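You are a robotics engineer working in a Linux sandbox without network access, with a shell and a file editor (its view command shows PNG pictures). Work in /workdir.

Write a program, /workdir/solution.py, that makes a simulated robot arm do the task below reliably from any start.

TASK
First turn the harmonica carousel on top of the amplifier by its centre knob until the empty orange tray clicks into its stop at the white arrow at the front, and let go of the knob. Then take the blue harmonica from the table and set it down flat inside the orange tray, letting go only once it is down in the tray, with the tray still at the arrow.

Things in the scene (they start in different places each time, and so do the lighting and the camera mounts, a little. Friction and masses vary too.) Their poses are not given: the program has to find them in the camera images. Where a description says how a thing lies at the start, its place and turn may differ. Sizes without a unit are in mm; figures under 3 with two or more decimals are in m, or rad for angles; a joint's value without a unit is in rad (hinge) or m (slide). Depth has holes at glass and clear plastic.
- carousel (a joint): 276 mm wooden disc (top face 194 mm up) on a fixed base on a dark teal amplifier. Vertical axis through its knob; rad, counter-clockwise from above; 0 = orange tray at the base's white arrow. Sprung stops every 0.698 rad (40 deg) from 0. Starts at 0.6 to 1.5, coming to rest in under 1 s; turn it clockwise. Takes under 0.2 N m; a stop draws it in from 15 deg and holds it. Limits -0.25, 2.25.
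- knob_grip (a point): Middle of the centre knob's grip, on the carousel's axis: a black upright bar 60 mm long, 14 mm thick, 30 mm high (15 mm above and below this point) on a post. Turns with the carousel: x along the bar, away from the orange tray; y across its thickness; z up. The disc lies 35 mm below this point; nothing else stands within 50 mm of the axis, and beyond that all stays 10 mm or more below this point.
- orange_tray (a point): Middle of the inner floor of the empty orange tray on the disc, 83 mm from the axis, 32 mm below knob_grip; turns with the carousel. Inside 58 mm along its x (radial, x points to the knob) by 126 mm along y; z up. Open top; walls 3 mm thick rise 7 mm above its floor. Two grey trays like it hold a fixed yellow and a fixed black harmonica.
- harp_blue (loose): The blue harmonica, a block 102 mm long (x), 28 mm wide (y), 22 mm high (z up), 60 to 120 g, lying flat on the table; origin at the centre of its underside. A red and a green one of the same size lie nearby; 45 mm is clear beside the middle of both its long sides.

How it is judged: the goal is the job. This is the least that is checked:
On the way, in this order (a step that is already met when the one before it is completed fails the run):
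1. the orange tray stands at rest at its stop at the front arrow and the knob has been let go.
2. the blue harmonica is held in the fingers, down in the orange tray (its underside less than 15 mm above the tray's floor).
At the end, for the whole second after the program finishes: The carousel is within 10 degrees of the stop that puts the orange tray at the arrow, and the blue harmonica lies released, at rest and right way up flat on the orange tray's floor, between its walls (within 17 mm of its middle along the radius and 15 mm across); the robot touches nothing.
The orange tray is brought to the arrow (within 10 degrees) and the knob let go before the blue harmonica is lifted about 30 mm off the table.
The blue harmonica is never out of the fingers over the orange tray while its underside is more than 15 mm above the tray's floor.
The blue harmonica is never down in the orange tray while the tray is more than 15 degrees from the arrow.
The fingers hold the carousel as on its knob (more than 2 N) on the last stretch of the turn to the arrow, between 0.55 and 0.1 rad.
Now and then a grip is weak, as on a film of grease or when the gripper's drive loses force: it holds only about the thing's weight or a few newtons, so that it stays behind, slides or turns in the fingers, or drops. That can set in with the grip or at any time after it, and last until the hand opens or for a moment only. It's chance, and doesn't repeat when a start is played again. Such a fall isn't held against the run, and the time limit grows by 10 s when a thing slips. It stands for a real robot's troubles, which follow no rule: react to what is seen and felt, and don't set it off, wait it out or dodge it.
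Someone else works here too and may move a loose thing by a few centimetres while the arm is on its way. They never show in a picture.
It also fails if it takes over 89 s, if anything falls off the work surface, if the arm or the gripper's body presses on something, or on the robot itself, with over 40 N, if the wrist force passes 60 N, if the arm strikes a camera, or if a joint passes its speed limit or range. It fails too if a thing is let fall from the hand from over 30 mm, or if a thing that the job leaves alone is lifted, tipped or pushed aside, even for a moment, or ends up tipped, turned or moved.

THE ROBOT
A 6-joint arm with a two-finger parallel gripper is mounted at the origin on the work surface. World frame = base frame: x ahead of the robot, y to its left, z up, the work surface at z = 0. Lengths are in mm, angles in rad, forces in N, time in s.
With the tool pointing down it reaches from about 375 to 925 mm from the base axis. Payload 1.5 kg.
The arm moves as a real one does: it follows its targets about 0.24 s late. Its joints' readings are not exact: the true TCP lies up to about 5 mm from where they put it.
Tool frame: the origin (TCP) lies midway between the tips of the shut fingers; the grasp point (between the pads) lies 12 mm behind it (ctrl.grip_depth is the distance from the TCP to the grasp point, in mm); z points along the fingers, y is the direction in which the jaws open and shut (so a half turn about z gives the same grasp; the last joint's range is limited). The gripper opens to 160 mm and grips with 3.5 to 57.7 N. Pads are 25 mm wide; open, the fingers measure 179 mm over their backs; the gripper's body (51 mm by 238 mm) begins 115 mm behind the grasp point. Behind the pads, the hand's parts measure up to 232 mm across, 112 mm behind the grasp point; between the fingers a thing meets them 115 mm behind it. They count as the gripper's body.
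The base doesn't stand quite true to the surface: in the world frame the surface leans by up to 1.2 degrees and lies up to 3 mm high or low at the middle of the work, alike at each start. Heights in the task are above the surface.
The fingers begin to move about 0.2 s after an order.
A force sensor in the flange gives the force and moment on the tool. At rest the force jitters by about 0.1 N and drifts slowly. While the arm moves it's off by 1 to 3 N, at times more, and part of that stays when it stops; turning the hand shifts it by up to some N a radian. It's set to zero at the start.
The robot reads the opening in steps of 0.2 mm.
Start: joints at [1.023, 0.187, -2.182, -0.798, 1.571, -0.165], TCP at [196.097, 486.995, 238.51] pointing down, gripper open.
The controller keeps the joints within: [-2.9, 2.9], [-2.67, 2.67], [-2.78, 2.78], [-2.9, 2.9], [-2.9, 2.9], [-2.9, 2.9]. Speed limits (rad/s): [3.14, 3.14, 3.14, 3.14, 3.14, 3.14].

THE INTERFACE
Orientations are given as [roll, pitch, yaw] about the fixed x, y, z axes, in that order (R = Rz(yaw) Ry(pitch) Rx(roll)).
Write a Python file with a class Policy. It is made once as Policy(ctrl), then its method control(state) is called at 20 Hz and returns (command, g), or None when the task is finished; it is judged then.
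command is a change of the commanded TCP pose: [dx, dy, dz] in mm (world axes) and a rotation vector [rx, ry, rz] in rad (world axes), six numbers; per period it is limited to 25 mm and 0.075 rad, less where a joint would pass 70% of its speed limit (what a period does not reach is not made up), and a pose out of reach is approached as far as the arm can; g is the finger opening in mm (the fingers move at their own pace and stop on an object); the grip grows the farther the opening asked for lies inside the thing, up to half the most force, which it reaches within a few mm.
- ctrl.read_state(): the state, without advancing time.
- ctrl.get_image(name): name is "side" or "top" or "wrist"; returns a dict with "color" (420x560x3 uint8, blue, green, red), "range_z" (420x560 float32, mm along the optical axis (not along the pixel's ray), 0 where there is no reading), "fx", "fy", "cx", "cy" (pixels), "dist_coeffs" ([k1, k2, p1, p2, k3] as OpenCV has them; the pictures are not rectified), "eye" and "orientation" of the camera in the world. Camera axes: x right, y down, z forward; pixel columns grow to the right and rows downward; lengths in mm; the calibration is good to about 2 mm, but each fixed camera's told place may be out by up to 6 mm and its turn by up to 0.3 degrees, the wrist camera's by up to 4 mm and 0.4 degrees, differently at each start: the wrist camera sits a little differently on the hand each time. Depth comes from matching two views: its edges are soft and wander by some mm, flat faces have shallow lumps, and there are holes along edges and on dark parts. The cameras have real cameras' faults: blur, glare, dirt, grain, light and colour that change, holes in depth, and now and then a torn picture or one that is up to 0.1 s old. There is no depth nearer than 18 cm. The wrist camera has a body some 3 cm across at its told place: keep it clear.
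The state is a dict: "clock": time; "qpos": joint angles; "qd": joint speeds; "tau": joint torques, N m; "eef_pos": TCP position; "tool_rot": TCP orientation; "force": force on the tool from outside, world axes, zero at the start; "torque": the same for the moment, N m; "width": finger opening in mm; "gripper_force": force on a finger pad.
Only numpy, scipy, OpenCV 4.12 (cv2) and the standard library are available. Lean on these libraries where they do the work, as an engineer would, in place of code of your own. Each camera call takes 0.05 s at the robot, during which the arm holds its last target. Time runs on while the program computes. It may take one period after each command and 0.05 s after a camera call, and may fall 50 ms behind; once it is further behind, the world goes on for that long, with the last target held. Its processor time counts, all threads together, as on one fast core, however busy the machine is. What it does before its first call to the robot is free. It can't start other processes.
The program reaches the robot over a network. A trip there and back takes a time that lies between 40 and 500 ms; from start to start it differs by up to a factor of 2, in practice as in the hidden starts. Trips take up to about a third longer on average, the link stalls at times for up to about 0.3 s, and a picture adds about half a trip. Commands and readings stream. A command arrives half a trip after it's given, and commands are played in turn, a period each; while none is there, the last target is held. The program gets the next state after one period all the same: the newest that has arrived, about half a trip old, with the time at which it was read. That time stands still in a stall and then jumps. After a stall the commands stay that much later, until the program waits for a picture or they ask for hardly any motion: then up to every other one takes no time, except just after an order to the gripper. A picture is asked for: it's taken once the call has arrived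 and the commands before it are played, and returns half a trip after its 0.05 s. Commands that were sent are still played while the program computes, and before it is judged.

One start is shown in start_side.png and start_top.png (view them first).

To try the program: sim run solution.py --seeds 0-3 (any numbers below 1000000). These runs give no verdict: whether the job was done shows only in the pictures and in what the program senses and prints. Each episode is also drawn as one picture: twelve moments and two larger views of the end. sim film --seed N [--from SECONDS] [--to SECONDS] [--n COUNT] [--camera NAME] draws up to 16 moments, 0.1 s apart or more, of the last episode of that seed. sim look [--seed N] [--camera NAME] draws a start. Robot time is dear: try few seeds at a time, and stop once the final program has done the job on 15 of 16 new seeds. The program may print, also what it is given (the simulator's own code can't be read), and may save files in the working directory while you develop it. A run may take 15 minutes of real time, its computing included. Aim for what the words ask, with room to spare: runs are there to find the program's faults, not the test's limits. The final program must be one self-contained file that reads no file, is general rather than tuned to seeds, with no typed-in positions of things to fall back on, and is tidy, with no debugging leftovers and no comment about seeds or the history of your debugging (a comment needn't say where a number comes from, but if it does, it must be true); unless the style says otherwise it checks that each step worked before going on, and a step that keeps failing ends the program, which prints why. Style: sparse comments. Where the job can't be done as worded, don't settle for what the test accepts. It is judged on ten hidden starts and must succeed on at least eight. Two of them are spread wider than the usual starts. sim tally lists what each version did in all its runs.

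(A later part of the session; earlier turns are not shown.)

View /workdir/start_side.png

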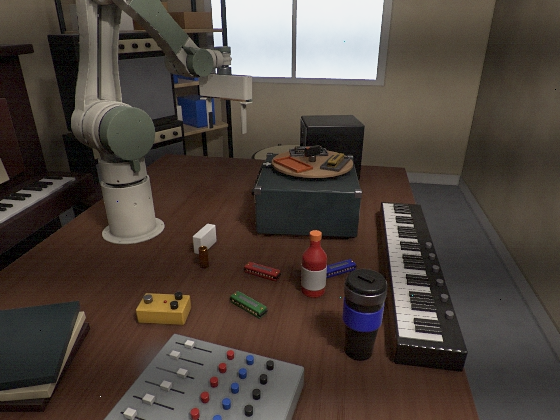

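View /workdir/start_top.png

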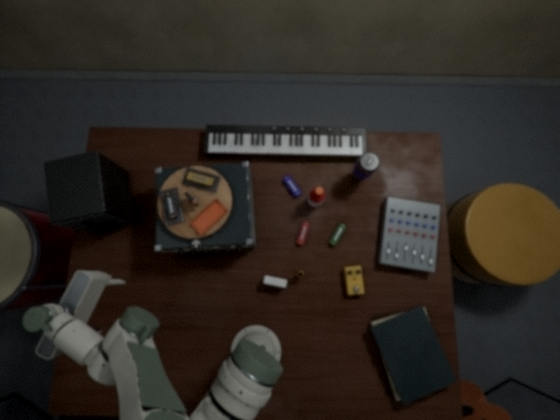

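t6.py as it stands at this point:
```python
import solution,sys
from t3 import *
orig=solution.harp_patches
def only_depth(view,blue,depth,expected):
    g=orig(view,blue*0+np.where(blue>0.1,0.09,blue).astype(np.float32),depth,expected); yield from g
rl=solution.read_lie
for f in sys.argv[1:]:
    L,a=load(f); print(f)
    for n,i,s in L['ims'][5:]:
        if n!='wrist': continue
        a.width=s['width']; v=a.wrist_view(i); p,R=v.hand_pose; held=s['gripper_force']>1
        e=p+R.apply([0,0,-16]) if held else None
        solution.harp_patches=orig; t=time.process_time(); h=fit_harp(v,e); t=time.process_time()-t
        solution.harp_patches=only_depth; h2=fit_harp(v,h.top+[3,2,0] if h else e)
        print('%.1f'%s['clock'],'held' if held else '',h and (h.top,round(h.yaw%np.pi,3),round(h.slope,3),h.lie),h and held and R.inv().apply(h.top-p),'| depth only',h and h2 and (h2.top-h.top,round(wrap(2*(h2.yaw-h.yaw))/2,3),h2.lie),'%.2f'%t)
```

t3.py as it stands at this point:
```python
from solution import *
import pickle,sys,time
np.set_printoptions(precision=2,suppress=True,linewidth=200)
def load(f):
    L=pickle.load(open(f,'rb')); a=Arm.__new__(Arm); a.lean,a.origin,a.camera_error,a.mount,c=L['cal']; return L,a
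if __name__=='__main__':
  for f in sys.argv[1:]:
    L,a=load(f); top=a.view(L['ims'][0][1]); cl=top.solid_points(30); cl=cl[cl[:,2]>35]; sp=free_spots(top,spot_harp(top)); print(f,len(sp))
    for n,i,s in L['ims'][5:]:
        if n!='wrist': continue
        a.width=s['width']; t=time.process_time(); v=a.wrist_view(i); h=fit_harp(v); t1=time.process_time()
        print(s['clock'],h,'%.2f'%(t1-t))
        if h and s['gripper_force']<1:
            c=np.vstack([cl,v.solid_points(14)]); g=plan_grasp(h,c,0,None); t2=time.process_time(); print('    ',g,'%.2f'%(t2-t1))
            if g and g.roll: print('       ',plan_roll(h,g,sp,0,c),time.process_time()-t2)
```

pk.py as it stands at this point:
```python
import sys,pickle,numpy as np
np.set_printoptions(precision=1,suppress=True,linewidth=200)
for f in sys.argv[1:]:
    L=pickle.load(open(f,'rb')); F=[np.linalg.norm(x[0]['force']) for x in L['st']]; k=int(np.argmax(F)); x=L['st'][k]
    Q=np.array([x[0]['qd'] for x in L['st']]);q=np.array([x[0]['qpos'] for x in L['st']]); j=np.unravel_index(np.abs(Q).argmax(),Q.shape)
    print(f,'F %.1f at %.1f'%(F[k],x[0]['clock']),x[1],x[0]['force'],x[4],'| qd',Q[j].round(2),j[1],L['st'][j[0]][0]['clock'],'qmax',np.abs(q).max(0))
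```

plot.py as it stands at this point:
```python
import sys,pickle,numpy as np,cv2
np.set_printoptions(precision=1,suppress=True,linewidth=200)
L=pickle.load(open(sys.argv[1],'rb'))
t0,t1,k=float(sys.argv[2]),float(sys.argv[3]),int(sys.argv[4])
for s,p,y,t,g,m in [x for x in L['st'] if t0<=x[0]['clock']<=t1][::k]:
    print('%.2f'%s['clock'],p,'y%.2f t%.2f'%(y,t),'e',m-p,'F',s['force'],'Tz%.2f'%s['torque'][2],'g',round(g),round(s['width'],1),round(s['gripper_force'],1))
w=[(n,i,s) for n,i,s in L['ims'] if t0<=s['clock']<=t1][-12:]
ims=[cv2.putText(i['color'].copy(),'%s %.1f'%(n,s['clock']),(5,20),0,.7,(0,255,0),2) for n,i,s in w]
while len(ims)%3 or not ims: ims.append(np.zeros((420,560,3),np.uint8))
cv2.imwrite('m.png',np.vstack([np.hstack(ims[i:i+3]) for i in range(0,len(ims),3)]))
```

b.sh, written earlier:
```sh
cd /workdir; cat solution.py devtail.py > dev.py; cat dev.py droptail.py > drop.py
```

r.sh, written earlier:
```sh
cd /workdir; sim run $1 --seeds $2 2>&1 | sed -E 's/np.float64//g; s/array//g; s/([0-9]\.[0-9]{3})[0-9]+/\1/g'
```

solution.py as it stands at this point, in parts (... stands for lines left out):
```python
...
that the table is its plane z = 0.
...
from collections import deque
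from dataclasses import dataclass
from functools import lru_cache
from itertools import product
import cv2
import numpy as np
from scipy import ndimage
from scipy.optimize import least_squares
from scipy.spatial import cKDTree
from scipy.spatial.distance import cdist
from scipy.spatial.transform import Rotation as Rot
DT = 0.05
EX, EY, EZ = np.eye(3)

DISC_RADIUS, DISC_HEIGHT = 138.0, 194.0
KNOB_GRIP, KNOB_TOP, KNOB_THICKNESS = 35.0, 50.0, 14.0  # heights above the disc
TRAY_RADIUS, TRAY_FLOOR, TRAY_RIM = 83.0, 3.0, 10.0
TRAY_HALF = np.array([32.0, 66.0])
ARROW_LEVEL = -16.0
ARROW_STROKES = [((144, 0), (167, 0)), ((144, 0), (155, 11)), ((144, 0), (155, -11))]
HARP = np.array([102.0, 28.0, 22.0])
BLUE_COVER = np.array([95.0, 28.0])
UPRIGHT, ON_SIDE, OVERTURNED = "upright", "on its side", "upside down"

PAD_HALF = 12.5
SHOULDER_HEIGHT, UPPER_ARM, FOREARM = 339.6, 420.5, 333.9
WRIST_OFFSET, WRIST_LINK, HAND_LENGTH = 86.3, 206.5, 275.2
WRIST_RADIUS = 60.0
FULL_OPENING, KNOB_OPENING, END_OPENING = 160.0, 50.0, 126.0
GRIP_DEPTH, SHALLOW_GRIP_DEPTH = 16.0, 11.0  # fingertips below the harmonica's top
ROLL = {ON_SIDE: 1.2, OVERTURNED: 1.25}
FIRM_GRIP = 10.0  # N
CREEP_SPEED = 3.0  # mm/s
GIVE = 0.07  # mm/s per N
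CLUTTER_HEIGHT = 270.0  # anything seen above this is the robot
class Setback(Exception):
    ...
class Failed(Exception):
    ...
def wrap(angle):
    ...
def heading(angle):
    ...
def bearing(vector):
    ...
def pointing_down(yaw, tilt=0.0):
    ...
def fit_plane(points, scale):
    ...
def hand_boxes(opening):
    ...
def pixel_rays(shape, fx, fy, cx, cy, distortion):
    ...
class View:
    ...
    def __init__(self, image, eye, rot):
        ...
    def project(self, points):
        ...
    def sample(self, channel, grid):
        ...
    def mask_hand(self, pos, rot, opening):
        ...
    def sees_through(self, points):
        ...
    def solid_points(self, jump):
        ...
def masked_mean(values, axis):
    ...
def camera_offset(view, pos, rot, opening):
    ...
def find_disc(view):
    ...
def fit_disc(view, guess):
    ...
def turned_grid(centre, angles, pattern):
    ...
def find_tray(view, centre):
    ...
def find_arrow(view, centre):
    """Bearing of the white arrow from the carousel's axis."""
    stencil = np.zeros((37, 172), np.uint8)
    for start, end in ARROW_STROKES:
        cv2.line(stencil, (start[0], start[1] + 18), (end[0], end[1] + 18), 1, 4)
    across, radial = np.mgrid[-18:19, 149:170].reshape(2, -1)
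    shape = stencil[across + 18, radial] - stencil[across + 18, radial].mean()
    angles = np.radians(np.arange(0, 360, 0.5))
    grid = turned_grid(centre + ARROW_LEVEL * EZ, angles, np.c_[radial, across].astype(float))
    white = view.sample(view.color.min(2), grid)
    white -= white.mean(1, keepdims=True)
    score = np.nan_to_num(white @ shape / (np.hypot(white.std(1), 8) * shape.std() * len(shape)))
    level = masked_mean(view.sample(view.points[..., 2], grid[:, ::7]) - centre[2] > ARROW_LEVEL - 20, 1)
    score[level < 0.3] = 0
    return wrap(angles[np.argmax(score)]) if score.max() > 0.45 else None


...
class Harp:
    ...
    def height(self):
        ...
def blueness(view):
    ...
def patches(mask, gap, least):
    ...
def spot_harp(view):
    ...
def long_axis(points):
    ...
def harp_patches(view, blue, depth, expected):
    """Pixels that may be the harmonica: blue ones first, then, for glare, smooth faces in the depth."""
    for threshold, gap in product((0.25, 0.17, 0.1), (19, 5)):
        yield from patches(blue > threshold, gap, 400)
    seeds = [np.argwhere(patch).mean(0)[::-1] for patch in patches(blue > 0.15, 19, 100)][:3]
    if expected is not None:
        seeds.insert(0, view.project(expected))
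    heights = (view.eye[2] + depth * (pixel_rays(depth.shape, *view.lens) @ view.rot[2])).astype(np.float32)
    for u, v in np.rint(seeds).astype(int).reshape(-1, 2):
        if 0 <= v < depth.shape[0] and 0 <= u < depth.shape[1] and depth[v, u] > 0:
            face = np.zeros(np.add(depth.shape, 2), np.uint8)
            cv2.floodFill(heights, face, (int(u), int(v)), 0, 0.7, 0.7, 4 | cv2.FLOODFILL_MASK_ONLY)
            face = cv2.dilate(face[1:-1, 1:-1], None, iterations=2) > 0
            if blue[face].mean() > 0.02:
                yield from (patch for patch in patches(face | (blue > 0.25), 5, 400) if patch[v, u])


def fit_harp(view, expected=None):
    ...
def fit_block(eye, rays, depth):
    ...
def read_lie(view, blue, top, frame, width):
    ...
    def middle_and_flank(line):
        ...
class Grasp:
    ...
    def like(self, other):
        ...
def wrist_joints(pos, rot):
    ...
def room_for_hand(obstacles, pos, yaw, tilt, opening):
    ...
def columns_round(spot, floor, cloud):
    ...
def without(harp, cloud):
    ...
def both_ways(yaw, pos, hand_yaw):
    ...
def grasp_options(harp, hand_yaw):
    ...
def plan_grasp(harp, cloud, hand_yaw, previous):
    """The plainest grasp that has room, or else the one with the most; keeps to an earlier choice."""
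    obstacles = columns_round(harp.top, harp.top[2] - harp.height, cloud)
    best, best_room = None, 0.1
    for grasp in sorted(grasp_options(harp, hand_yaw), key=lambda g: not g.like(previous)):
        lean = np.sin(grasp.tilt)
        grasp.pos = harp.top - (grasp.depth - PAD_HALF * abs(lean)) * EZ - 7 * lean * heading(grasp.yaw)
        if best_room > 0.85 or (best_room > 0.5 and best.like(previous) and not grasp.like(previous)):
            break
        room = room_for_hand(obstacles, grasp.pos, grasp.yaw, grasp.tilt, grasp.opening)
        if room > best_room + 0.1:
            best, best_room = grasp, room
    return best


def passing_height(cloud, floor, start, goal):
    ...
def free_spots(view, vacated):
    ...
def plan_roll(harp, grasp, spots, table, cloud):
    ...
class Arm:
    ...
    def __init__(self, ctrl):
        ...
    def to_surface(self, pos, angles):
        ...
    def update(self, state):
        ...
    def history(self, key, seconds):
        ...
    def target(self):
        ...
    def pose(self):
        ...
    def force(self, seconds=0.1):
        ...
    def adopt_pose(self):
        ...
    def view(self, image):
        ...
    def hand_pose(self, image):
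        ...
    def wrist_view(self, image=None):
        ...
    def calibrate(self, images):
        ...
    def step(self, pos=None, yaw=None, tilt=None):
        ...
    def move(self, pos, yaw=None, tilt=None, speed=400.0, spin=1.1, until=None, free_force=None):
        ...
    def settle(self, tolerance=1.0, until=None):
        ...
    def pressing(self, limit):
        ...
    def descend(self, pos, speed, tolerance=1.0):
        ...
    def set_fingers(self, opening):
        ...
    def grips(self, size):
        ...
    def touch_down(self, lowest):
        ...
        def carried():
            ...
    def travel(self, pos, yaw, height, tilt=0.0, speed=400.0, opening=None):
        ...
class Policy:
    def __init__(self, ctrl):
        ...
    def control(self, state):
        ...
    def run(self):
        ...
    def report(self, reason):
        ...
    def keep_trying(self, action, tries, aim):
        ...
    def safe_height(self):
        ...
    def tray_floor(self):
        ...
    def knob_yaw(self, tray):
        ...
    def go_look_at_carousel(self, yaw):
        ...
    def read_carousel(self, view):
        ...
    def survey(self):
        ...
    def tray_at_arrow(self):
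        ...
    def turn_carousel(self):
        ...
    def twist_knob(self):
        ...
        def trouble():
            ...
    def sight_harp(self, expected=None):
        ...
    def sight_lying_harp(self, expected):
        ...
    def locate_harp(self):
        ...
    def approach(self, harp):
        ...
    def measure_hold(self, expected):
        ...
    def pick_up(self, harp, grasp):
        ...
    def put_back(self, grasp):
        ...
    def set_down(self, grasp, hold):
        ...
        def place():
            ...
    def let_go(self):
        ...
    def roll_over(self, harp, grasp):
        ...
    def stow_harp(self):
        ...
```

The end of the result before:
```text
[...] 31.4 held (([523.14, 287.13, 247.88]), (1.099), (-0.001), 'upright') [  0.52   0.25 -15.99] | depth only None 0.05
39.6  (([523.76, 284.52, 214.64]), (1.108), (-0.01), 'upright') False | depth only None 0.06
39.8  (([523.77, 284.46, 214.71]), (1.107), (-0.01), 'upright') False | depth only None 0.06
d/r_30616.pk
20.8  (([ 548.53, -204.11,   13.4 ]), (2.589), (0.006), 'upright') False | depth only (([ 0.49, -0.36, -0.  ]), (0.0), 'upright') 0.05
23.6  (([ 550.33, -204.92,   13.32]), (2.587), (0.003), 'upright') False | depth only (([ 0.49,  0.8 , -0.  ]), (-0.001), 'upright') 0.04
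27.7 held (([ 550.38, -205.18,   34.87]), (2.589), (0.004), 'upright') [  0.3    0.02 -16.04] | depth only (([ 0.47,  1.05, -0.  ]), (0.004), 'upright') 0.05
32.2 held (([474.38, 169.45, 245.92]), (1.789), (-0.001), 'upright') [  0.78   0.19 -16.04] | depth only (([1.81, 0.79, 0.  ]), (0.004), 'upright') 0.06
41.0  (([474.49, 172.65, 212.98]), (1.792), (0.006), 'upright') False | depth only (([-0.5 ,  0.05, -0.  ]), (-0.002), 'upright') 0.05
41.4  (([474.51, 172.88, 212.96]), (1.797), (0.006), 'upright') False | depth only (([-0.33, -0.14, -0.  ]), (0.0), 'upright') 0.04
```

```bash
cd /workdir; sed -i 's/if blue\[face\].mean() > 0.02:/if np.percentile(blue[face], 80) > 0.05:/' solution.py; OPENBLAS_NUM_THREADS=1 python3 t6.py d/r_* | grep -c "only None"
cat > t7.py <<'E'
import solution,sys
from t3 import *
for f in sys.argv[1:]:
    L,a=load(f); print(f); P=Policy.__new__(Policy); P.arm=a; P.table=None; a.may_have_tumbled=False
    c=a.view(L['ims'][0][1]).solid_points(30); P.clutter=c[(c[:,2]>12)&(c[:,2]<270)]; P.clutter[:,2]+=L['cal'][4][2]-194; g=None
    for n,i,s in L['ims'][5:]:
        if n!='wrist' or s['gripper_force']>1: continue
        a.width=s['width']; v=Arm.wrist_view(a,i); a.wrist_view=lambda v=v:v
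        t=time.process_time(); h=P.sight_lying_harp(None)
        if not h: continue
        g=plan_grasp(h,P.clutter,0,g if h.top[2]<100 else None); t=time.process_time()-t
        ob=columns_round(h.top,h.top[2]-22,P.clutter)
        print('%.1f'%s['clock'],len(P.clutter),g,g and room_for_hand(ob,g.pos,g.yaw,g.tilt,g.opening),'%.2f'%t)
E
OPENBLAS_NUM_THREADS=1 python3 t7.py d/r_* | sed -E 's/np.float64//g; s/array//g; s/([0-9]\.[0-9]{3})[0-9]+/\1/g'
```

```text
1
d/r_27866.pk
18.4 44812 Grasp(span=(28.0), yaw=(0.997), tilt=0, depth=16.0, opening=76, roll=0.0, pos=([ 456.17, -237.53,    2.65])) 1.0 0.30
22.1 50955 Grasp(span=(28.0), yaw=(1.004), tilt=0, depth=16.0, opening=76, roll=0.0, pos=([ 457.59, -235.29,    1.7 ])) 1.0 0.10
39.6 97016 Grasp(span=(28.0), yaw=(-1.343), tilt=0.3, depth=11.0, opening=60, roll=0.0, pos=([483.31, 205.68, 208.1 ])) 0.731 0.28
40.0 143848 Grasp(span=(28.0), yaw=(-1.344), tilt=0.3, depth=11.0, opening=60, roll=0.0, pos=([483.21, 205.4 , 208.12])) 0.682 0.25
d/r_28132.pk
16.9 59503 Grasp(span=(28.0), yaw=(0.588), tilt=0, depth=16.0, opening=76, roll=0.0, pos=([ 538.91, -200.9 ,   18.25])) 1.0 0.09
20.0 60579 Grasp(span=(28.0), yaw=(0.604), tilt=0, depth=16.0, opening=76, roll=0.0, pos=([ 540.21, -200.1 ,   16.16])) 1.0 0.08
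38.1 104542 Grasp(span=(28.0), yaw=(-1.540), tilt=0.3, depth=11.0, opening=60, roll=0.0, pos=([463.59, 157.01, 223.45])) 0.763 0.22
38.4 150019 Grasp(span=(28.0), yaw=(-1.532), tilt=0.3, depth=11.0, opening=60, roll=0.0, pos=([463.57, 157.05, 223.44])) 0.782 0.25
d/r_29598.pk
20.1 44593 Grasp(span=(28.0), yaw=(0.980), tilt=0, depth=16.0, opening=40, roll=0.0, pos=([ 419.55, -406.64,    8.85])) 1.0 0.09
23.9 58672 Grasp(span=(28.0), yaw=(0.944), tilt=0, depth=16.0, opening=40, roll=0.0, pos=([ 417.18, -409.23,    7.16])) 0.699 0.12
48.2 83028 Grasp(span=(28.0), yaw=(0.947), tilt=0, depth=16.0, opening=40, roll=0.0, pos=([ 416.76, -410.48,    7.27])) 0.686 0.12
52.5 90259 Grasp(span=(102.0), yaw=(-0.596), tilt=0, depth=11.0, opening=126.0, roll=0.0, pos=([ 420.61, -407.62,   12.55])) 1.0 0.38
d/r_29644.pk
20.6 50824 Grasp(span=(28.0), yaw=(-0.880), tilt=0, depth=16.0, opening=76, roll=0.0, pos=([ 504.41, -420.14,    3.81])) 1.0 0.07
23.3 64813 Grasp(span=(28.0), yaw=(-0.874), tilt=0, depth=16.0, opening=76, roll=0.0, pos=([ 508.03, -420.58,    3.96])) 1.0 0.08
41.7 114077 Grasp(span=(28.0), yaw=(1.200), tilt=0.3, depth=11.0, opening=60, roll=0.0, pos=([511.83, 270.51, 210.15])) 0.777 0.24
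42.0 163954 Grasp(span=(28.0), yaw=(1.195), tilt=0.3, depth=11.0, opening=60, roll=0.0, pos=([511.96, 270.45, 210.13])) 0.715 0.24
d/r_30584.pk
18.9 63523 Grasp(span=(28.0), yaw=(1.128), tilt=0, depth=16.0, opening=76, roll=0.0, pos=([ 602.36, -282.22,    3.91])) 1.0 0.06
22.6 75704 Grasp(span=(28.0), yaw=(1.127), tilt=0, depth=16.0, opening=76, roll=0.0, pos=([ 604.39, -279.1 ,    3.25])) 1.0 0.08
39.6 122294 Grasp(span=(28.0), yaw=(1.107), tilt=0.3, depth=11.0, opening=60, roll=0.0, pos=([522.83, 282.67, 207.33])) 0.750 0.31
39.8 169628 Grasp(span=(28.0), yaw=(1.106), tilt=0.3, depth=11.0, opening=40, roll=0.0, pos=([522.85, 282.61, 207.41])) 0.821 0.32
d/r_30616.pk
20.8 44208 Grasp(span=(28.0), yaw=(-0.552), tilt=0, depth=16.0, opening=76, roll=0.0, pos=([ 548.53, -204.11,   -2.6 ])) 1.0 0.09
23.6 48359 Grasp(span=(28.0), yaw=(-0.554), tilt=0, depth=16.0, opening=76, roll=0.0, pos=([ 550.33, -204.92,   -2.68])) 1.0 0.09
41.0 95748 Grasp(span=(28.0), yaw=(-1.349), tilt=0.3, depth=11.0, opening=76, roll=0.0, pos=([474.04, 174.67, 205.67])) 0.749 0.25
41.4 143928 Grasp(span=(28.0), yaw=(-1.344), tilt=-0.55, depth=11.0, opening=60, roll=0.0, pos=([475.33, 169.31, 208.49])) 0.761 0.22
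```

```bash
cd /workdir; python3 - <<'E'
s=open('solution.py').read()
a='''grasp.tilt, grasp.opening)
        if room > best_room + 0.1:'''
assert s.count(a)==1
s=s.replace(a,'''grasp.tilt, grasp.opening)
        if harp.lie == UPRIGHT:
            room -= 0.4 * abs(grasp.tilt)
        if room > best_room + 0.1:''')
open('solution.py','w').write(s)
E
sh b.sh; mv d/r_* old/; sh r.sh dev.py 24,26,27,28; sh r.sh drop.py 30-33;  python3 pk.py d/r_*
```

```text
seed 24: ran (44.66 s, 1.22 s of it while the program computed)
  peaks (forces smoothed over 0.04 s; joint_speed as a share of its limit): {'wrist_N': 10.22, 'joint_speed': 0.35}; upsets: ['harp_blue was moved 35 mm at 19.7 s']
  printed:
    42.5 s: done, the tray is 1.5 degrees from the arrow and the harmonica 2.2 mm from its middle
    /workdir/d/r_29598.pk
seed 26: ran (42.47 s, 0.88 s of it while the program computed)
  peaks (forces smoothed over 0.04 s; joint_speed as a share of its limit): {'wrist_N': 10.0, 'joint_speed': 0.35}
  printed:
    40.2 s: done, the tray is 0.4 degrees from the arrow and the harmonica 2.0 mm from its middle
    /workdir/d/r_31028.pk
seed 27: ran (40.86 s, 1.35 s of it while the program computed)
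  peaks (forces smoothed over 0.04 s; joint_speed as a share of its limit): {'wrist_N': 9.73, 'joint_speed': 0.38}; upsets: ['harp_blue was moved 32 mm at 17.1 s']
  printed:
    38.8 s: done, the tray is 0.3 degrees from the arrow and the harmonica 3.1 mm from its middle
    /workdir/d/r_28472.pk
seed 28: ran (39.13 s, 1.18 s of it while the program computed)
  peaks (forces smoothed over 0.04 s; joint_speed as a share of its limit): {'wrist_N': 12.63, 'joint_speed': 0.35}
  printed:
    37.2 s: done, the tray is 0.4 degrees from the arrow and the harmonica 4.7 mm from its middle
    /workdir/d/r_30547.pk
seed 24 drawn, picture: /workdir/pics/film_30_24.png
seed 26 drawn, picture: /workdir/pics/film_30_26.png
seed 27 drawn, picture: /workdir/pics/film_30_27.png
seed 28 drawn, picture: /workdir/pics/film_30_28.png
4 run
seed 30: ran (49.13 s, 1.28 s of it while the program computed)
  peaks (forces smoothed over 0.04 s; joint_speed as a share of its limit): {'wrist_N': 19.54, 'joint_speed': 0.32}
  printed:
    DROP 25.4 [509.1   67.77 269.15]
    26.3 s: the harmonica slipped out of the fingers
    47.2 s: done, the tray is 0.5 degrees from the arrow and the harmonica 3.3 mm from its middle
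    /workdir/d/r_28768.pk
seed 31: ran (56.8 s, 2.76 s of it while the program computed)
  peaks (forces smoothed over 0.04 s; joint_speed as a share of its limit): {'wrist_N': 12.83, 'joint_speed': 0.53}; upsets: ['harp_blue was moved 18 mm at 22.4 s']
  printed:
    DROP 31.9 [ 550.33 -227.92  256.39]
    32.9 s: the harmonica slipped out of the fingers
    41.1 s: the harmonica lies upside down
    54.4 s: the harmonica lies on its side
    Stopped: there is no room to roll the harmonica upright
    /workdir/d/r_28555.pk
seed 32: ran (53.3 s, 1.27 s of it while the program computed)
  peaks (forces smoothed over 0.04 s; joint_speed as a share of its limit): {'wrist_N': 10.06, 'joint_speed': 0.43}
  printed:
    DROP 26.641 [ 621.34 -100.17  264.04]
    27.5 s: the harmonica slipped out of the fingers
    51.3 s: done, the tray is 0.1 degrees from the arrow and the harmonica 2.3 mm from its middle
    /workdir/d/r_29966.pk
seed 33: ran (24.51 s, 2.72 s of it while the program computed)
  peaks (forces smoothed over 0.04 s; joint_speed as a share of its limit): {'wrist_N': 1.15, 'joint_speed': 0.37}
  printed:
    Stopped: could not make out the carousel's tray and arrow
    /workdir/d/r_30495.pk
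seed 30 drawn, picture: /workdir/pics/film_34_30.png
seed 31 drawn, picture: /workdir/pics/film_34_31.png
seed 32 drawn, picture: /workdir/pics/film_34_32.png
seed 33 drawn, picture: /workdir/pics/film_34_33.png
4 run
d/r_28472.pk F 12.4 at 34.5 [509.6 236.3 201.3] [-7.8  1.8  9.5] 33.956 | qd -1.18 5 37.5667 qmax [1.  1.  2.2 1.6 1.6 2.3]
d/r_28555.pk F 13.2 at 11.6 [595.1 153.1 212.3] [-9.5 -0.2  9.2] 0 | qd -1.65 3 38.7583 qmax [1.5 1.2 2.7 2.3 2.  1.5]
d/r_28768.pk F 20.2 at 43.5 [476.  243.5 224.1] [-11.7   2.7  16.2] 33.956 | qd 1.0 5 29.7583 qmax [1.  0.9 2.3 1.4 1.6 1. ]
d/r_29598.pk F 29.0 at 10.0 [561.8 214.6 221.3] [-19.8  -4.7  20.7] 0 | qd -1.09 5 41.3333 qmax [1.  0.9 2.3 1.4 1.6 2.1]
d/r_29966.pk F 14.4 at 9.7 [555.5 250.3 219.5] [-9.2 -2.  10.9] 0 | qd -1.35 3 19.8167 qmax [1.  1.  2.3 1.9 1.8 1.2]
d/r_30495.pk F 2.6 at 21.5 [556.5 264.9 329. ] [ 1.3 -2.2 -0.1] 160.0 | qd -1.17 5 14.2167 qmax [1.  0.2 2.2 0.8 1.6 1.8]
d/r_30547.pk F 16.4 at 9.4 [586.2 235.8 221.3] [-13.1   1.1   9.8] 0 | qd 1.1 3 25.5333 qmax [1.  0.9 2.4 1.7 1.6 1.2]
d/r_31028.pk F 10.2 at 36.0 [489.9 208.7 211.5] [-3.6 -0.3  9.5] 33.956 | qd -1.09 5 39.0333 qmax [1.  0.9 2.3 1.6 1.6 1.9]
```

```bash
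cd /workdir; cat > t8.py <<'E'
from t3 import *
for f in sys.argv[1:]:
    L,a=load(f); g=find_disc(a.view(L['ims'][0][1])); print(f,g,a.camera_error,a.lean.as_rotvec()*100,a.origin)
    for n,i,s in L['ims'][1:]:
        a.width=s['width']
        if n!='wrist' or a.width<159: continue
        v=a.wrist_view(i); c=fit_disc(v,g); 
        print(s['clock'],camera_offset(a.view(i),*a.hand_pose(i),160),c,find_disc(v),c is not None and (find_tray(v,c),find_arrow(v,c)))
E
OPENBLAS_NUM_THREADS=1 python3 t8.py d/r_30495.pk; python3 plot.py d/r_30495.pk 0 30 1000; cp m.png m2.png; python3 plot.py d/r_28555.pk 32 60 40
```

View /workdir/m2.png

View /workdir/m.png

```text
d/r_30495.pk [560. 215. 194.] [ 3.68 -0.24 -0.75] [1.05 1.31 0.  ] [-0.   -0.   -0.83]
0.75 [ 3.81 -0.3  -0.75] None None False
5.0083 [ 3.87 -0.2  -0.75] [567.14 212.19 187.92] [565. 210. 194.] (np.float64(-2.5970499269675624), None)
5.375 [ 3.67 -0.28 -0.75] [567.16 212.19 187.94] [565. 210. 194.] (np.float64(-2.600540585471551), None)
7.8917 [ 3.69 -0.24 -0.75] [566.95 212.46 187.84] [565. 210. 194.] (np.float64(-2.6040312439755393), None)
8.2583 [ 3.55 -0.28 -0.75] [566.95 212.46 187.86] [565. 210. 194.] (np.float64(-2.6040312439755393), None)
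11.6 [ 3.64 -0.3  -0.75] [567.11 211.72 187.95] [565. 210. 194.] (np.float64(-2.6145032194875055), None)
11.9667 [ 3.86 -0.21 -0.5 ] [567.08 211.76 187.97] [565. 210. 194.] (np.float64(-2.611012560983517), None)
16.1083 [ 3.81 -0.24 -0.75] [566.37 212.66 187.67] [565. 210. 194.] (np.float64(-2.5970499269675624), None)
16.4667 [ 3.75 -0.13 -1.  ] [566.39 212.66 187.72] [565. 210. 194.] (np.float64(-2.6040312439755393), None)
21.9333 [ 3.67 -0.24 -0.75] [566.49 211.48 188.  ] [565. 210. 194.] (np.float64(-2.600540585471551), None)
22.3167 [ 3.68 -0.12 -0.5 ] [566.5  211.5  187.99] [565. 210. 194.] (np.float64(-2.600540585471551), None)
0.75 [196.2 479.5 238.3] y1.19 t0.01 e [ 0.   0.  -1.2] F [-0.1  0.1 -0.2] Tz0.00 g 160 160.0 0.0
32.00 [ 547.7 -198.   256.4] y-1.10 t-0.00 e [  10.9 -121.9   -0. ] F [ 0.7 -3.4 -1.4] Tz0.04 g 14 28.0 28.8
33.99 [526.3  43.  286.4] y-1.55 t-0.00 e [-0.2 -0.2 -0.6] F [-1.6 -3.  -0.2] Tz0.00 g 64 62.4 0.0
36.89 [ 397.8 -197.7  256.4] y-0.46 t0.00 e [ 6.2 10.   2.6] F [-1.1 -3.3 -1. ] Tz0.05 g 160 160.0 0.0
39.32 [ 433.9 -231.   120.3] y-1.63 t-0.60 e [-5.8  5.1 23.2] F [-1.9 -2.5  0.7] Tz0.02 g 126 126.0 0.0
41.78 [ 435.8 -229.7   26.6] y-1.64 t-0.60 e [ 0.1 -0.1 11.9] F [-2.  -1.7  0.2] Tz0.02 g 126 126.0 0.0
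43.78 [ 435.8 -229.7    6.4] y-1.64 t-0.60 e [ 0.  -0.  -0.7] F [-1.6 -1.8  0.6] Tz0.01 g 88 101.9 28.8
45.77 [ 361.3 -355.1  106.3] y-1.92 t-0.05 e [50.  87.8 -2.5] F [-1.6 -0.8 -0.2] Tz0.02 g 88 101.9 28.8
47.77 [ 267.3 -513.1   21.5] y-2.28 t0.65 e [-0.4  1.7 20.5] F [-4.1 -3.1 -3. ] Tz-0.02 g 88 101.9 28.8
49.78 [ 267.3 -513.1   34.5] y-2.28 t0.64 e [ -0.1   0.5 -24.5] F [-3.8 -2.7 -1.9] Tz-0.02 g 108 108.0 0.0
52.26 [ 266.5 -514.3   79.3] y-2.28 t-0.00 e [ 0.7  1.2 -0.1] F [-3.1 -3.  -1.2] Tz-0.01 g 126 108.0 0.0
```

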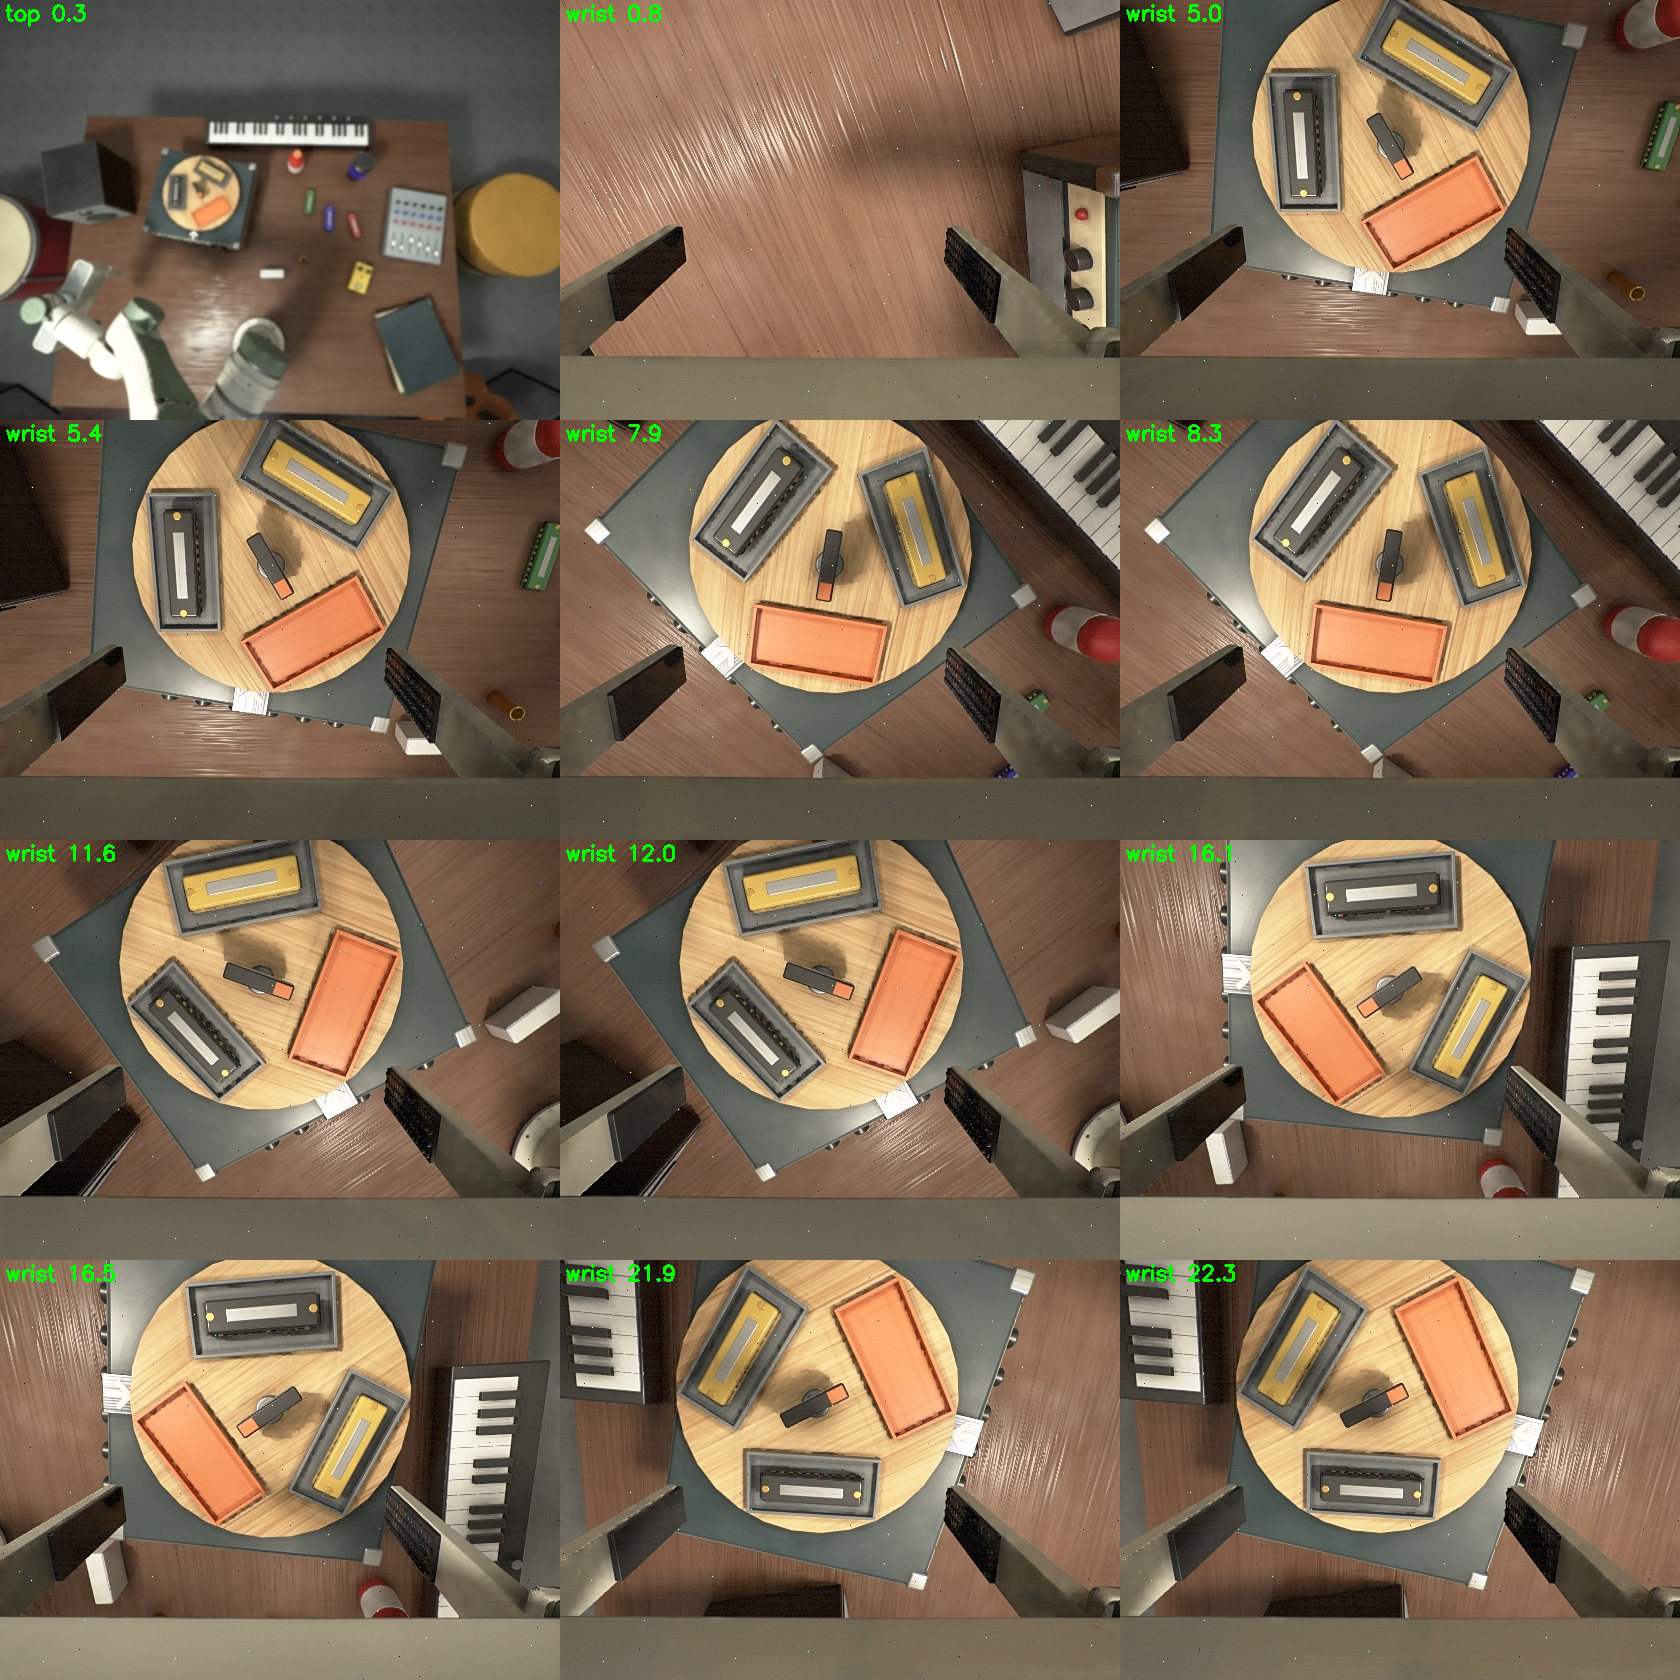

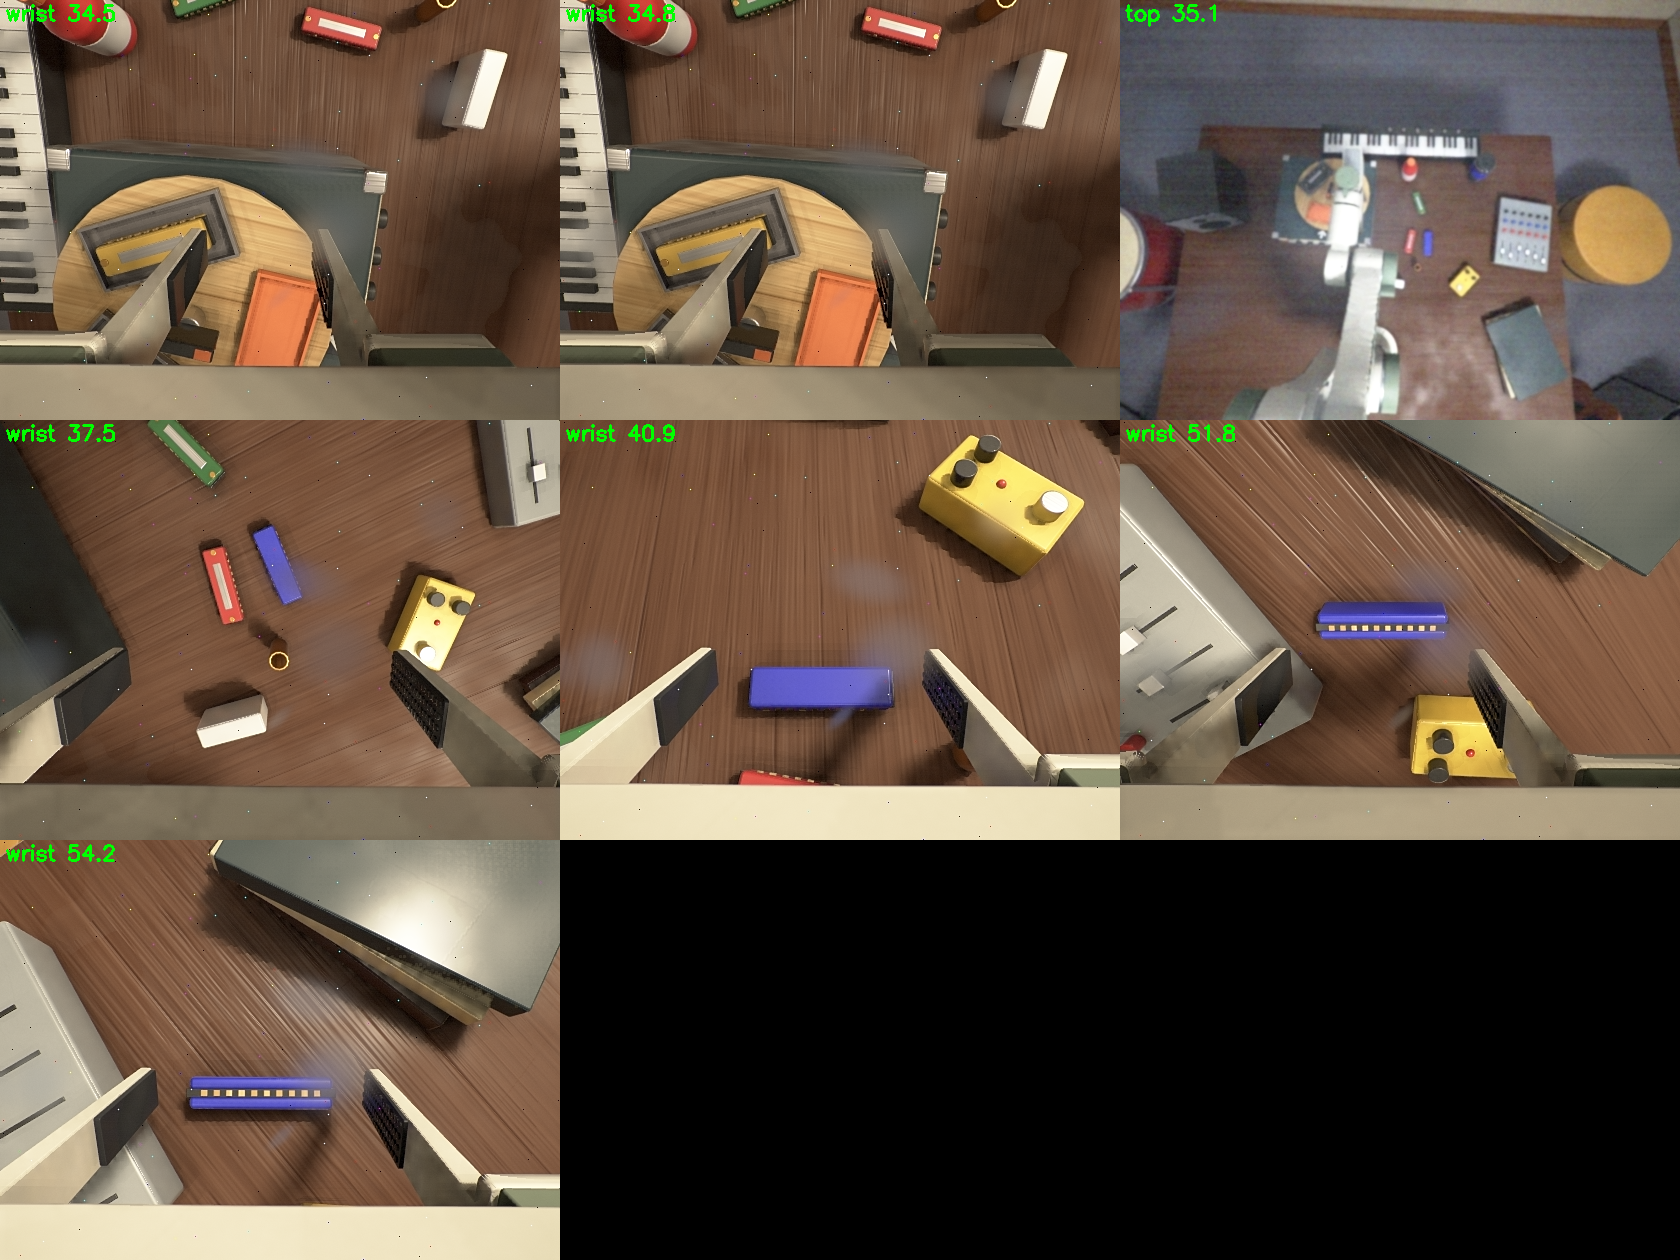

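```bash
cd /workdir; python3 - <<'E'
s=open('solution.py').read()
def rep(a,b):
    global s
    assert s.count(a)==1,(s.count(a),a)
    s=s.replace(a,b)
rep('''    return wrap(angles[np.argmax(score)]) if score.max() > 0.45 else None
''','''    return wrap(angles[np.argmax(score)]) if score.max() > 0.45 else find_arrow_tab(view, centre)


def find_arrow_tab(view, centre):
    """Bearing of the raised tab that bears the arrow; it shows in the depth when glare hides the arrow."""
    across, radial = np.mgrid[-34:35:1, 151:164:2].reshape(2, -1)
    angles = np.radians(np.arange(0, 360, 0.5))
    grid = turned_grid(centre + ARROW_LEVEL * EZ, angles, np.c_[radial, across].astype(float))
    level = np.abs(view.sample(view.points[..., 2], grid) - centre[2] - ARROW_LEVEL) < 4.5
    on_tab = np.abs(across) <= ARROW_TAB_HALF
    score = level[:, on_tab].mean(1) - level[:, ~on_tab].mean(1)
    best = score > score.max() - 0.1
    direction = heading(angles[best]).mean(0)
    return bearing(direction) if score.max() > 0.55 and np.linalg.norm(direction) > 0.99 else None
''')
rep("ARROW_LEVEL = -16.0\n","ARROW_LEVEL, ARROW_TAB_HALF = -16.0, 20.0\n")
open('solution.py','w').write(s)
E
cat > t8.py <<'E'
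from t3 import *
for f in sys.argv[1:]:
    L,a=load(f); g=L['cal'][4]; out=[]
    for n,i,s in L['ims'][2:]:
        a.width=s['width']
        if n!='wrist' or a.width<159: continue
        v=a.wrist_view(i); c=fit_disc(v,g)
        if c is None: continue
        A,T,tr=find_arrow(v,c),find_arrow_tab(v,c),find_tray(v,c)
        d=lambda x,y: None if x is None or y is None else round(float(np.degrees(wrap(x-y))),1)
        out.append((d(T,A),d(tr,A)))
    print(f,out)
E
OPENBLAS_NUM_THREADS=1 python3 t8.py d/r_* old/r_*
cat > t9.py <<'E'
import solution,sys
from t3 import *
f=sys.argv[1]
L,a=load(f); P=Policy.__new__(Policy); P.arm=a; P.table=None; a.may_have_tumbled=True
top=a.view(L['ims'][0][1]); c=top.solid_points(30); P.clutter=c[(c[:,2]>12)&(c[:,2]<270)]; P.clutter[:,2]+=L['cal'][4][2]-194; g=None; fc=None
sp=free_spots(top,spot_harp(top)); print(len(sp))
for n,i,s in L['ims'][5:]:
    if n!='wrist' or s['gripper_force']>1: continue
    a.width=s['width']; v=Arm.wrist_view(a,i); a.wrist_view=lambda v=v:v
    h=P.sight_lying_harp(None)
    if not h: continue
    fc=h.facing=h.facing if h.facing is not None else fc
    g=plan_grasp(h,P.clutter,-2,None); print('%.1f'%s['clock'],h,g)
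    if g.roll:
        ob=columns_round(h.top,h.top[2]-h.height,P.clutter)
        for q in grasp_options(h,-2):
            l=np.sin(q.tilt); p=h.top-(q.depth-12.5*abs(l))*EZ-7*l*heading(q.yaw); print('    ',round(q.yaw,2),q.tilt,q.depth,round(room_for_hand(ob,p,q.yaw,q.tilt,126),2),end=';')
        t=time.process_time(); print('\n',plan_roll(h,g,sp,P.table,P.clutter),time.process_time()-t)
im=np.zeros((700,1000,3),np.uint8); px=lambda p:(np.c_[500-p[:,1]/1.6,650-p[:,0]/1.6]).astype(int)
for (u,v),z in zip(px(P.clutter),P.clutter[:,2]): cv2.circle(im,(u,v),1,(255,int(min(z*1.5,255)),0),-1)
for u,v in px(sp): cv2.circle(im,(u,v),2,(0,0,255),-1)
cv2.imwrite('m.png',im)
E
OPENBLAS_NUM_THREADS=1 python3 t9.py d/r_28555.pk | sed -E 's/np.float64//g; s/array//g; s/([0-9]\.[0-9]{3})[0-9]+/\1/g'
```

View /workdir/m.png

```text
d/r_28472.pk [(0.5, 39.9), (0.5, 39.7), (0.2, 0.9), (0.2, -0.3), (0.2, -0.3)]
d/r_28555.pk [(0.0, 81.1), (0.0, 81.1), (0.0, -0.5)]
d/r_28768.pk [(0.3, 39.9), (0.3, 39.9), (0.0, -0.1), (0.3, -0.1), (0.3, 0.5), (-0.2, 0.5)]
d/r_29598.pk [(-0.3, 78.7), (-0.0, 78.7), (-0.3, 2.1), (-0.3, 1.5), (0.5, 2.0)]
d/r_29966.pk [(-0.5, 80.2), (-0.2, 80.4), (-0.2, -0.8), (-0.2, -0.6), (-0.5, -0.6)]
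d/r_30495.pk [(0.0, 40.4), (0.0, 40.0), (0.0, 39.8), (0.0, 39.8), (0.0, 38.9), (0.0, 39.1), (0.0, 40.0), (0.0, 39.6), (0.0, 39.8), (0.0, 39.8)]
d/r_30547.pk [(-0.2, 59.6), (0.3, 59.6), (0.3, -0.2), (-0.2, -0.4), (-0.2, -0.4)]
d/r_31028.pk [(0.0, 79.2), (0.0, 79.2), (-0.3, -0.2), (-0.3, -0.4), (-0.3, -0.4)]
old/r_27866.pk [(0.2, 40.1), (0.2, 40.1), (0.2, -0.1), (-0.0, 0.1), (-0.0, 0.1)]
old/r_28132.pk [(0.3, 39.4), (0.0, 39.4), (0.0, -0.6), (0.3, -0.4), (0.3, 0.6)]
old/r_29598.pk [(0.2, 78.7), (-0.0, 78.7), (-0.3, 2.3)]
old/r_29644.pk [(-0.2, 77.7), (-0.2, 77.7), (0.0, 1.3), (0.0, -0.7), (0.0, -0.7)]
old/r_30584.pk [(0.2, 80.9), (0.2, 80.9), (-0.5, -0.8), (0.2, -0.5), (0.2, -0.5)]
old/r_30616.pk [(-0.0, 79.7), (-0.3, 79.7), (0.2, 0.1), (-0.0, -0.3), (-0.0, -0.3)]
66
21.6 Harp(top=([ 563.89, -431.87,   14.34]), yaw=(2.451), slope=(0.002), lie='upright', facing=None) Grasp(span=(28.0), yaw=(-0.689), tilt=0, depth=16.0, opening=76, roll=0.0, pos=([ 563.89, -431.87,   -1.66]))
24.4 Harp(top=([ 566.86, -413.16,   14.46]), yaw=(2.450), slope=(0.000), lie='upright', facing=None) Grasp(span=(28.0), yaw=(-0.690), tilt=0, depth=16.0, opening=76, roll=0.0, pos=([ 566.86, -413.16,   -1.54]))
25.6 Harp(top=([ 566.72, -413.01,   14.58]), yaw=(2.452), slope=(0.001), lie='upright', facing=None) Grasp(span=(28.0), yaw=(-0.689), tilt=0, depth=16.0, opening=76, roll=0.0, pos=([ 566.72, -413.01,   -1.42]))
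37.5 Harp(top=([ 434.17, -227.11,   14.06]), yaw=(3.083), slope=(0.010), lie='upside down', facing=None) Grasp(span=(102.0), yaw=(-1.629), tilt=-0.6, depth=(15.0), opening=126.0, roll=1.25, pos=([ 433.93, -231.05,    6.11]))
     -1.63 -0.6 15.0 1.0;     -1.63 -0.6 12 1.0;     -1.63 0.6 15.0 1.0;     -1.63 0.6 12 1.0;     1.51 -0.6 15.0 1.0;     1.51 -0.6 12 1.0;     1.51 0.6 15.0 1.0;     1.51 0.6 12 1.0;     -1.63 -0.35 15.0 1.0;     -1.63 -0.35 12 1.0;     -1.63 0.35 15.0 1.0;     -1.63 0.35 12 1.0;     1.51 -0.35 15.0 1.0;     1.51 -0.35 12 1.0;     1.51 0.35 15.0 1.0;     1.51 0.35 12 1.0;     -1.63 -0.0 15.0 1.0;     -1.63 -0.0 12 1.0;     -1.63 0.0 15.0 1.0;     -1.63 0.0 12 1.0;     1.51 -0.0 15.0 1.0;     1.51 -0.0 12 1.0;     1.51 0.0 15.0 1.0;     1.51 0.0 12 1.0;
 (([ 267.29, -513.14,    6.31]), (-2.283), 0.65, (106.312)) 0.203
40.9 Harp(top=([ 436.1 , -225.72,   13.6 ]), yaw=(3.072), slope=(-0.001), lie='upside down', facing=None) Grasp(span=(102.0), yaw=(-1.639), tilt=-0.6, depth=(15.0), opening=126.0, roll=1.25, pos=([ 435.83, -229.67,    5.66]))
     -1.64 -0.6 15.0 1.0;     -1.64 -0.6 12 1.0;     -1.64 0.6 15.0 1.0;     -1.64 0.6 12 1.0;     1.5 -0.6 15.0 1.0;     1.5 -0.6 12 1.0;     1.5 0.6 15.0 1.0;     1.5 0.6 12 1.0;     -1.64 -0.35 15.0 1.0;     -1.64 -0.35 12 1.0;     -1.64 0.35 15.0 1.0;     -1.64 0.35 12 1.0;     1.5 -0.35 15.0 1.0;     1.5 -0.35 12 1.0;     1.5 0.35 15.0 1.0;     1.5 0.35 12 1.0;     -1.64 -0.0 15.0 1.0;     -1.64 -0.0 12 1.0;     -1.64 0.0 15.0 1.0;     -1.64 0.0 12 1.0;     1.5 -0.0 15.0 1.0;     1.5 -0.0 12 1.0;     1.5 0.0 15.0 1.0;     1.5 0.0 12 1.0;
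 (([ 267.29, -513.14,    6.31]), (-2.283), 0.65, (106.312)) 0.210
51.8 Harp(top=([ 266.63, -514.43,   20.73]), yaw=(2.429), slope=(0.007), lie='on its side', facing=([ 0.65,  0.76, -0.  ])) Grasp(span=(102.0), yaw=(-2.282), tilt=-0.35, depth=12, opening=126.0, roll=1.2, pos=([ 265.07, -516.24,   13.01]))
     -2.28 -0.6 21.0 0.05;     -2.28 -0.6 12 0.49;     0.86 0.6 21.0 0.05;     0.86 0.6 12 0.49;     -2.28 -0.35 21.0 0.47;     -2.28 -0.35 12 1.0;     0.86 0.35 21.0 0.47;     0.86 0.35 12 1.0;     -2.28 -0.0 21.0 0.29;     -2.28 -0.0 12 1.0;     0.86 0.0 21.0 0.29;     0.86 0.0 12 1.0;
 None 1.798
54.2 Harp(top=([ 268.91, -515.65,   20.72]), yaw=(2.415), slope=(0.001), lie='on its side', facing=([ 0.65,  0.76, -0.  ])) Grasp(span=(102.0), yaw=(-2.296), tilt=-0.35, depth=12, opening=126.0, roll=1.2, pos=([ 267.32, -517.44,   13.01]))
     -2.3 -0.6 21.0 -0.08;     -2.3 -0.6 12 0.25;     0.85 0.6 21.0 -0.08;     0.85 0.6 12 0.25;     -2.3 -0.35 21.0 0.39;     -2.3 -0.35 12 0.99;     0.85 0.35 21.0 0.39;     0.85 0.35 12 0.99;     -2.3 -0.0 21.0 0.27;     -2.3 -0.0 12 1.0;     0.85 0.0 21.0 0.27;     0.85 0.0 12 1.0;
 None 1.828
```

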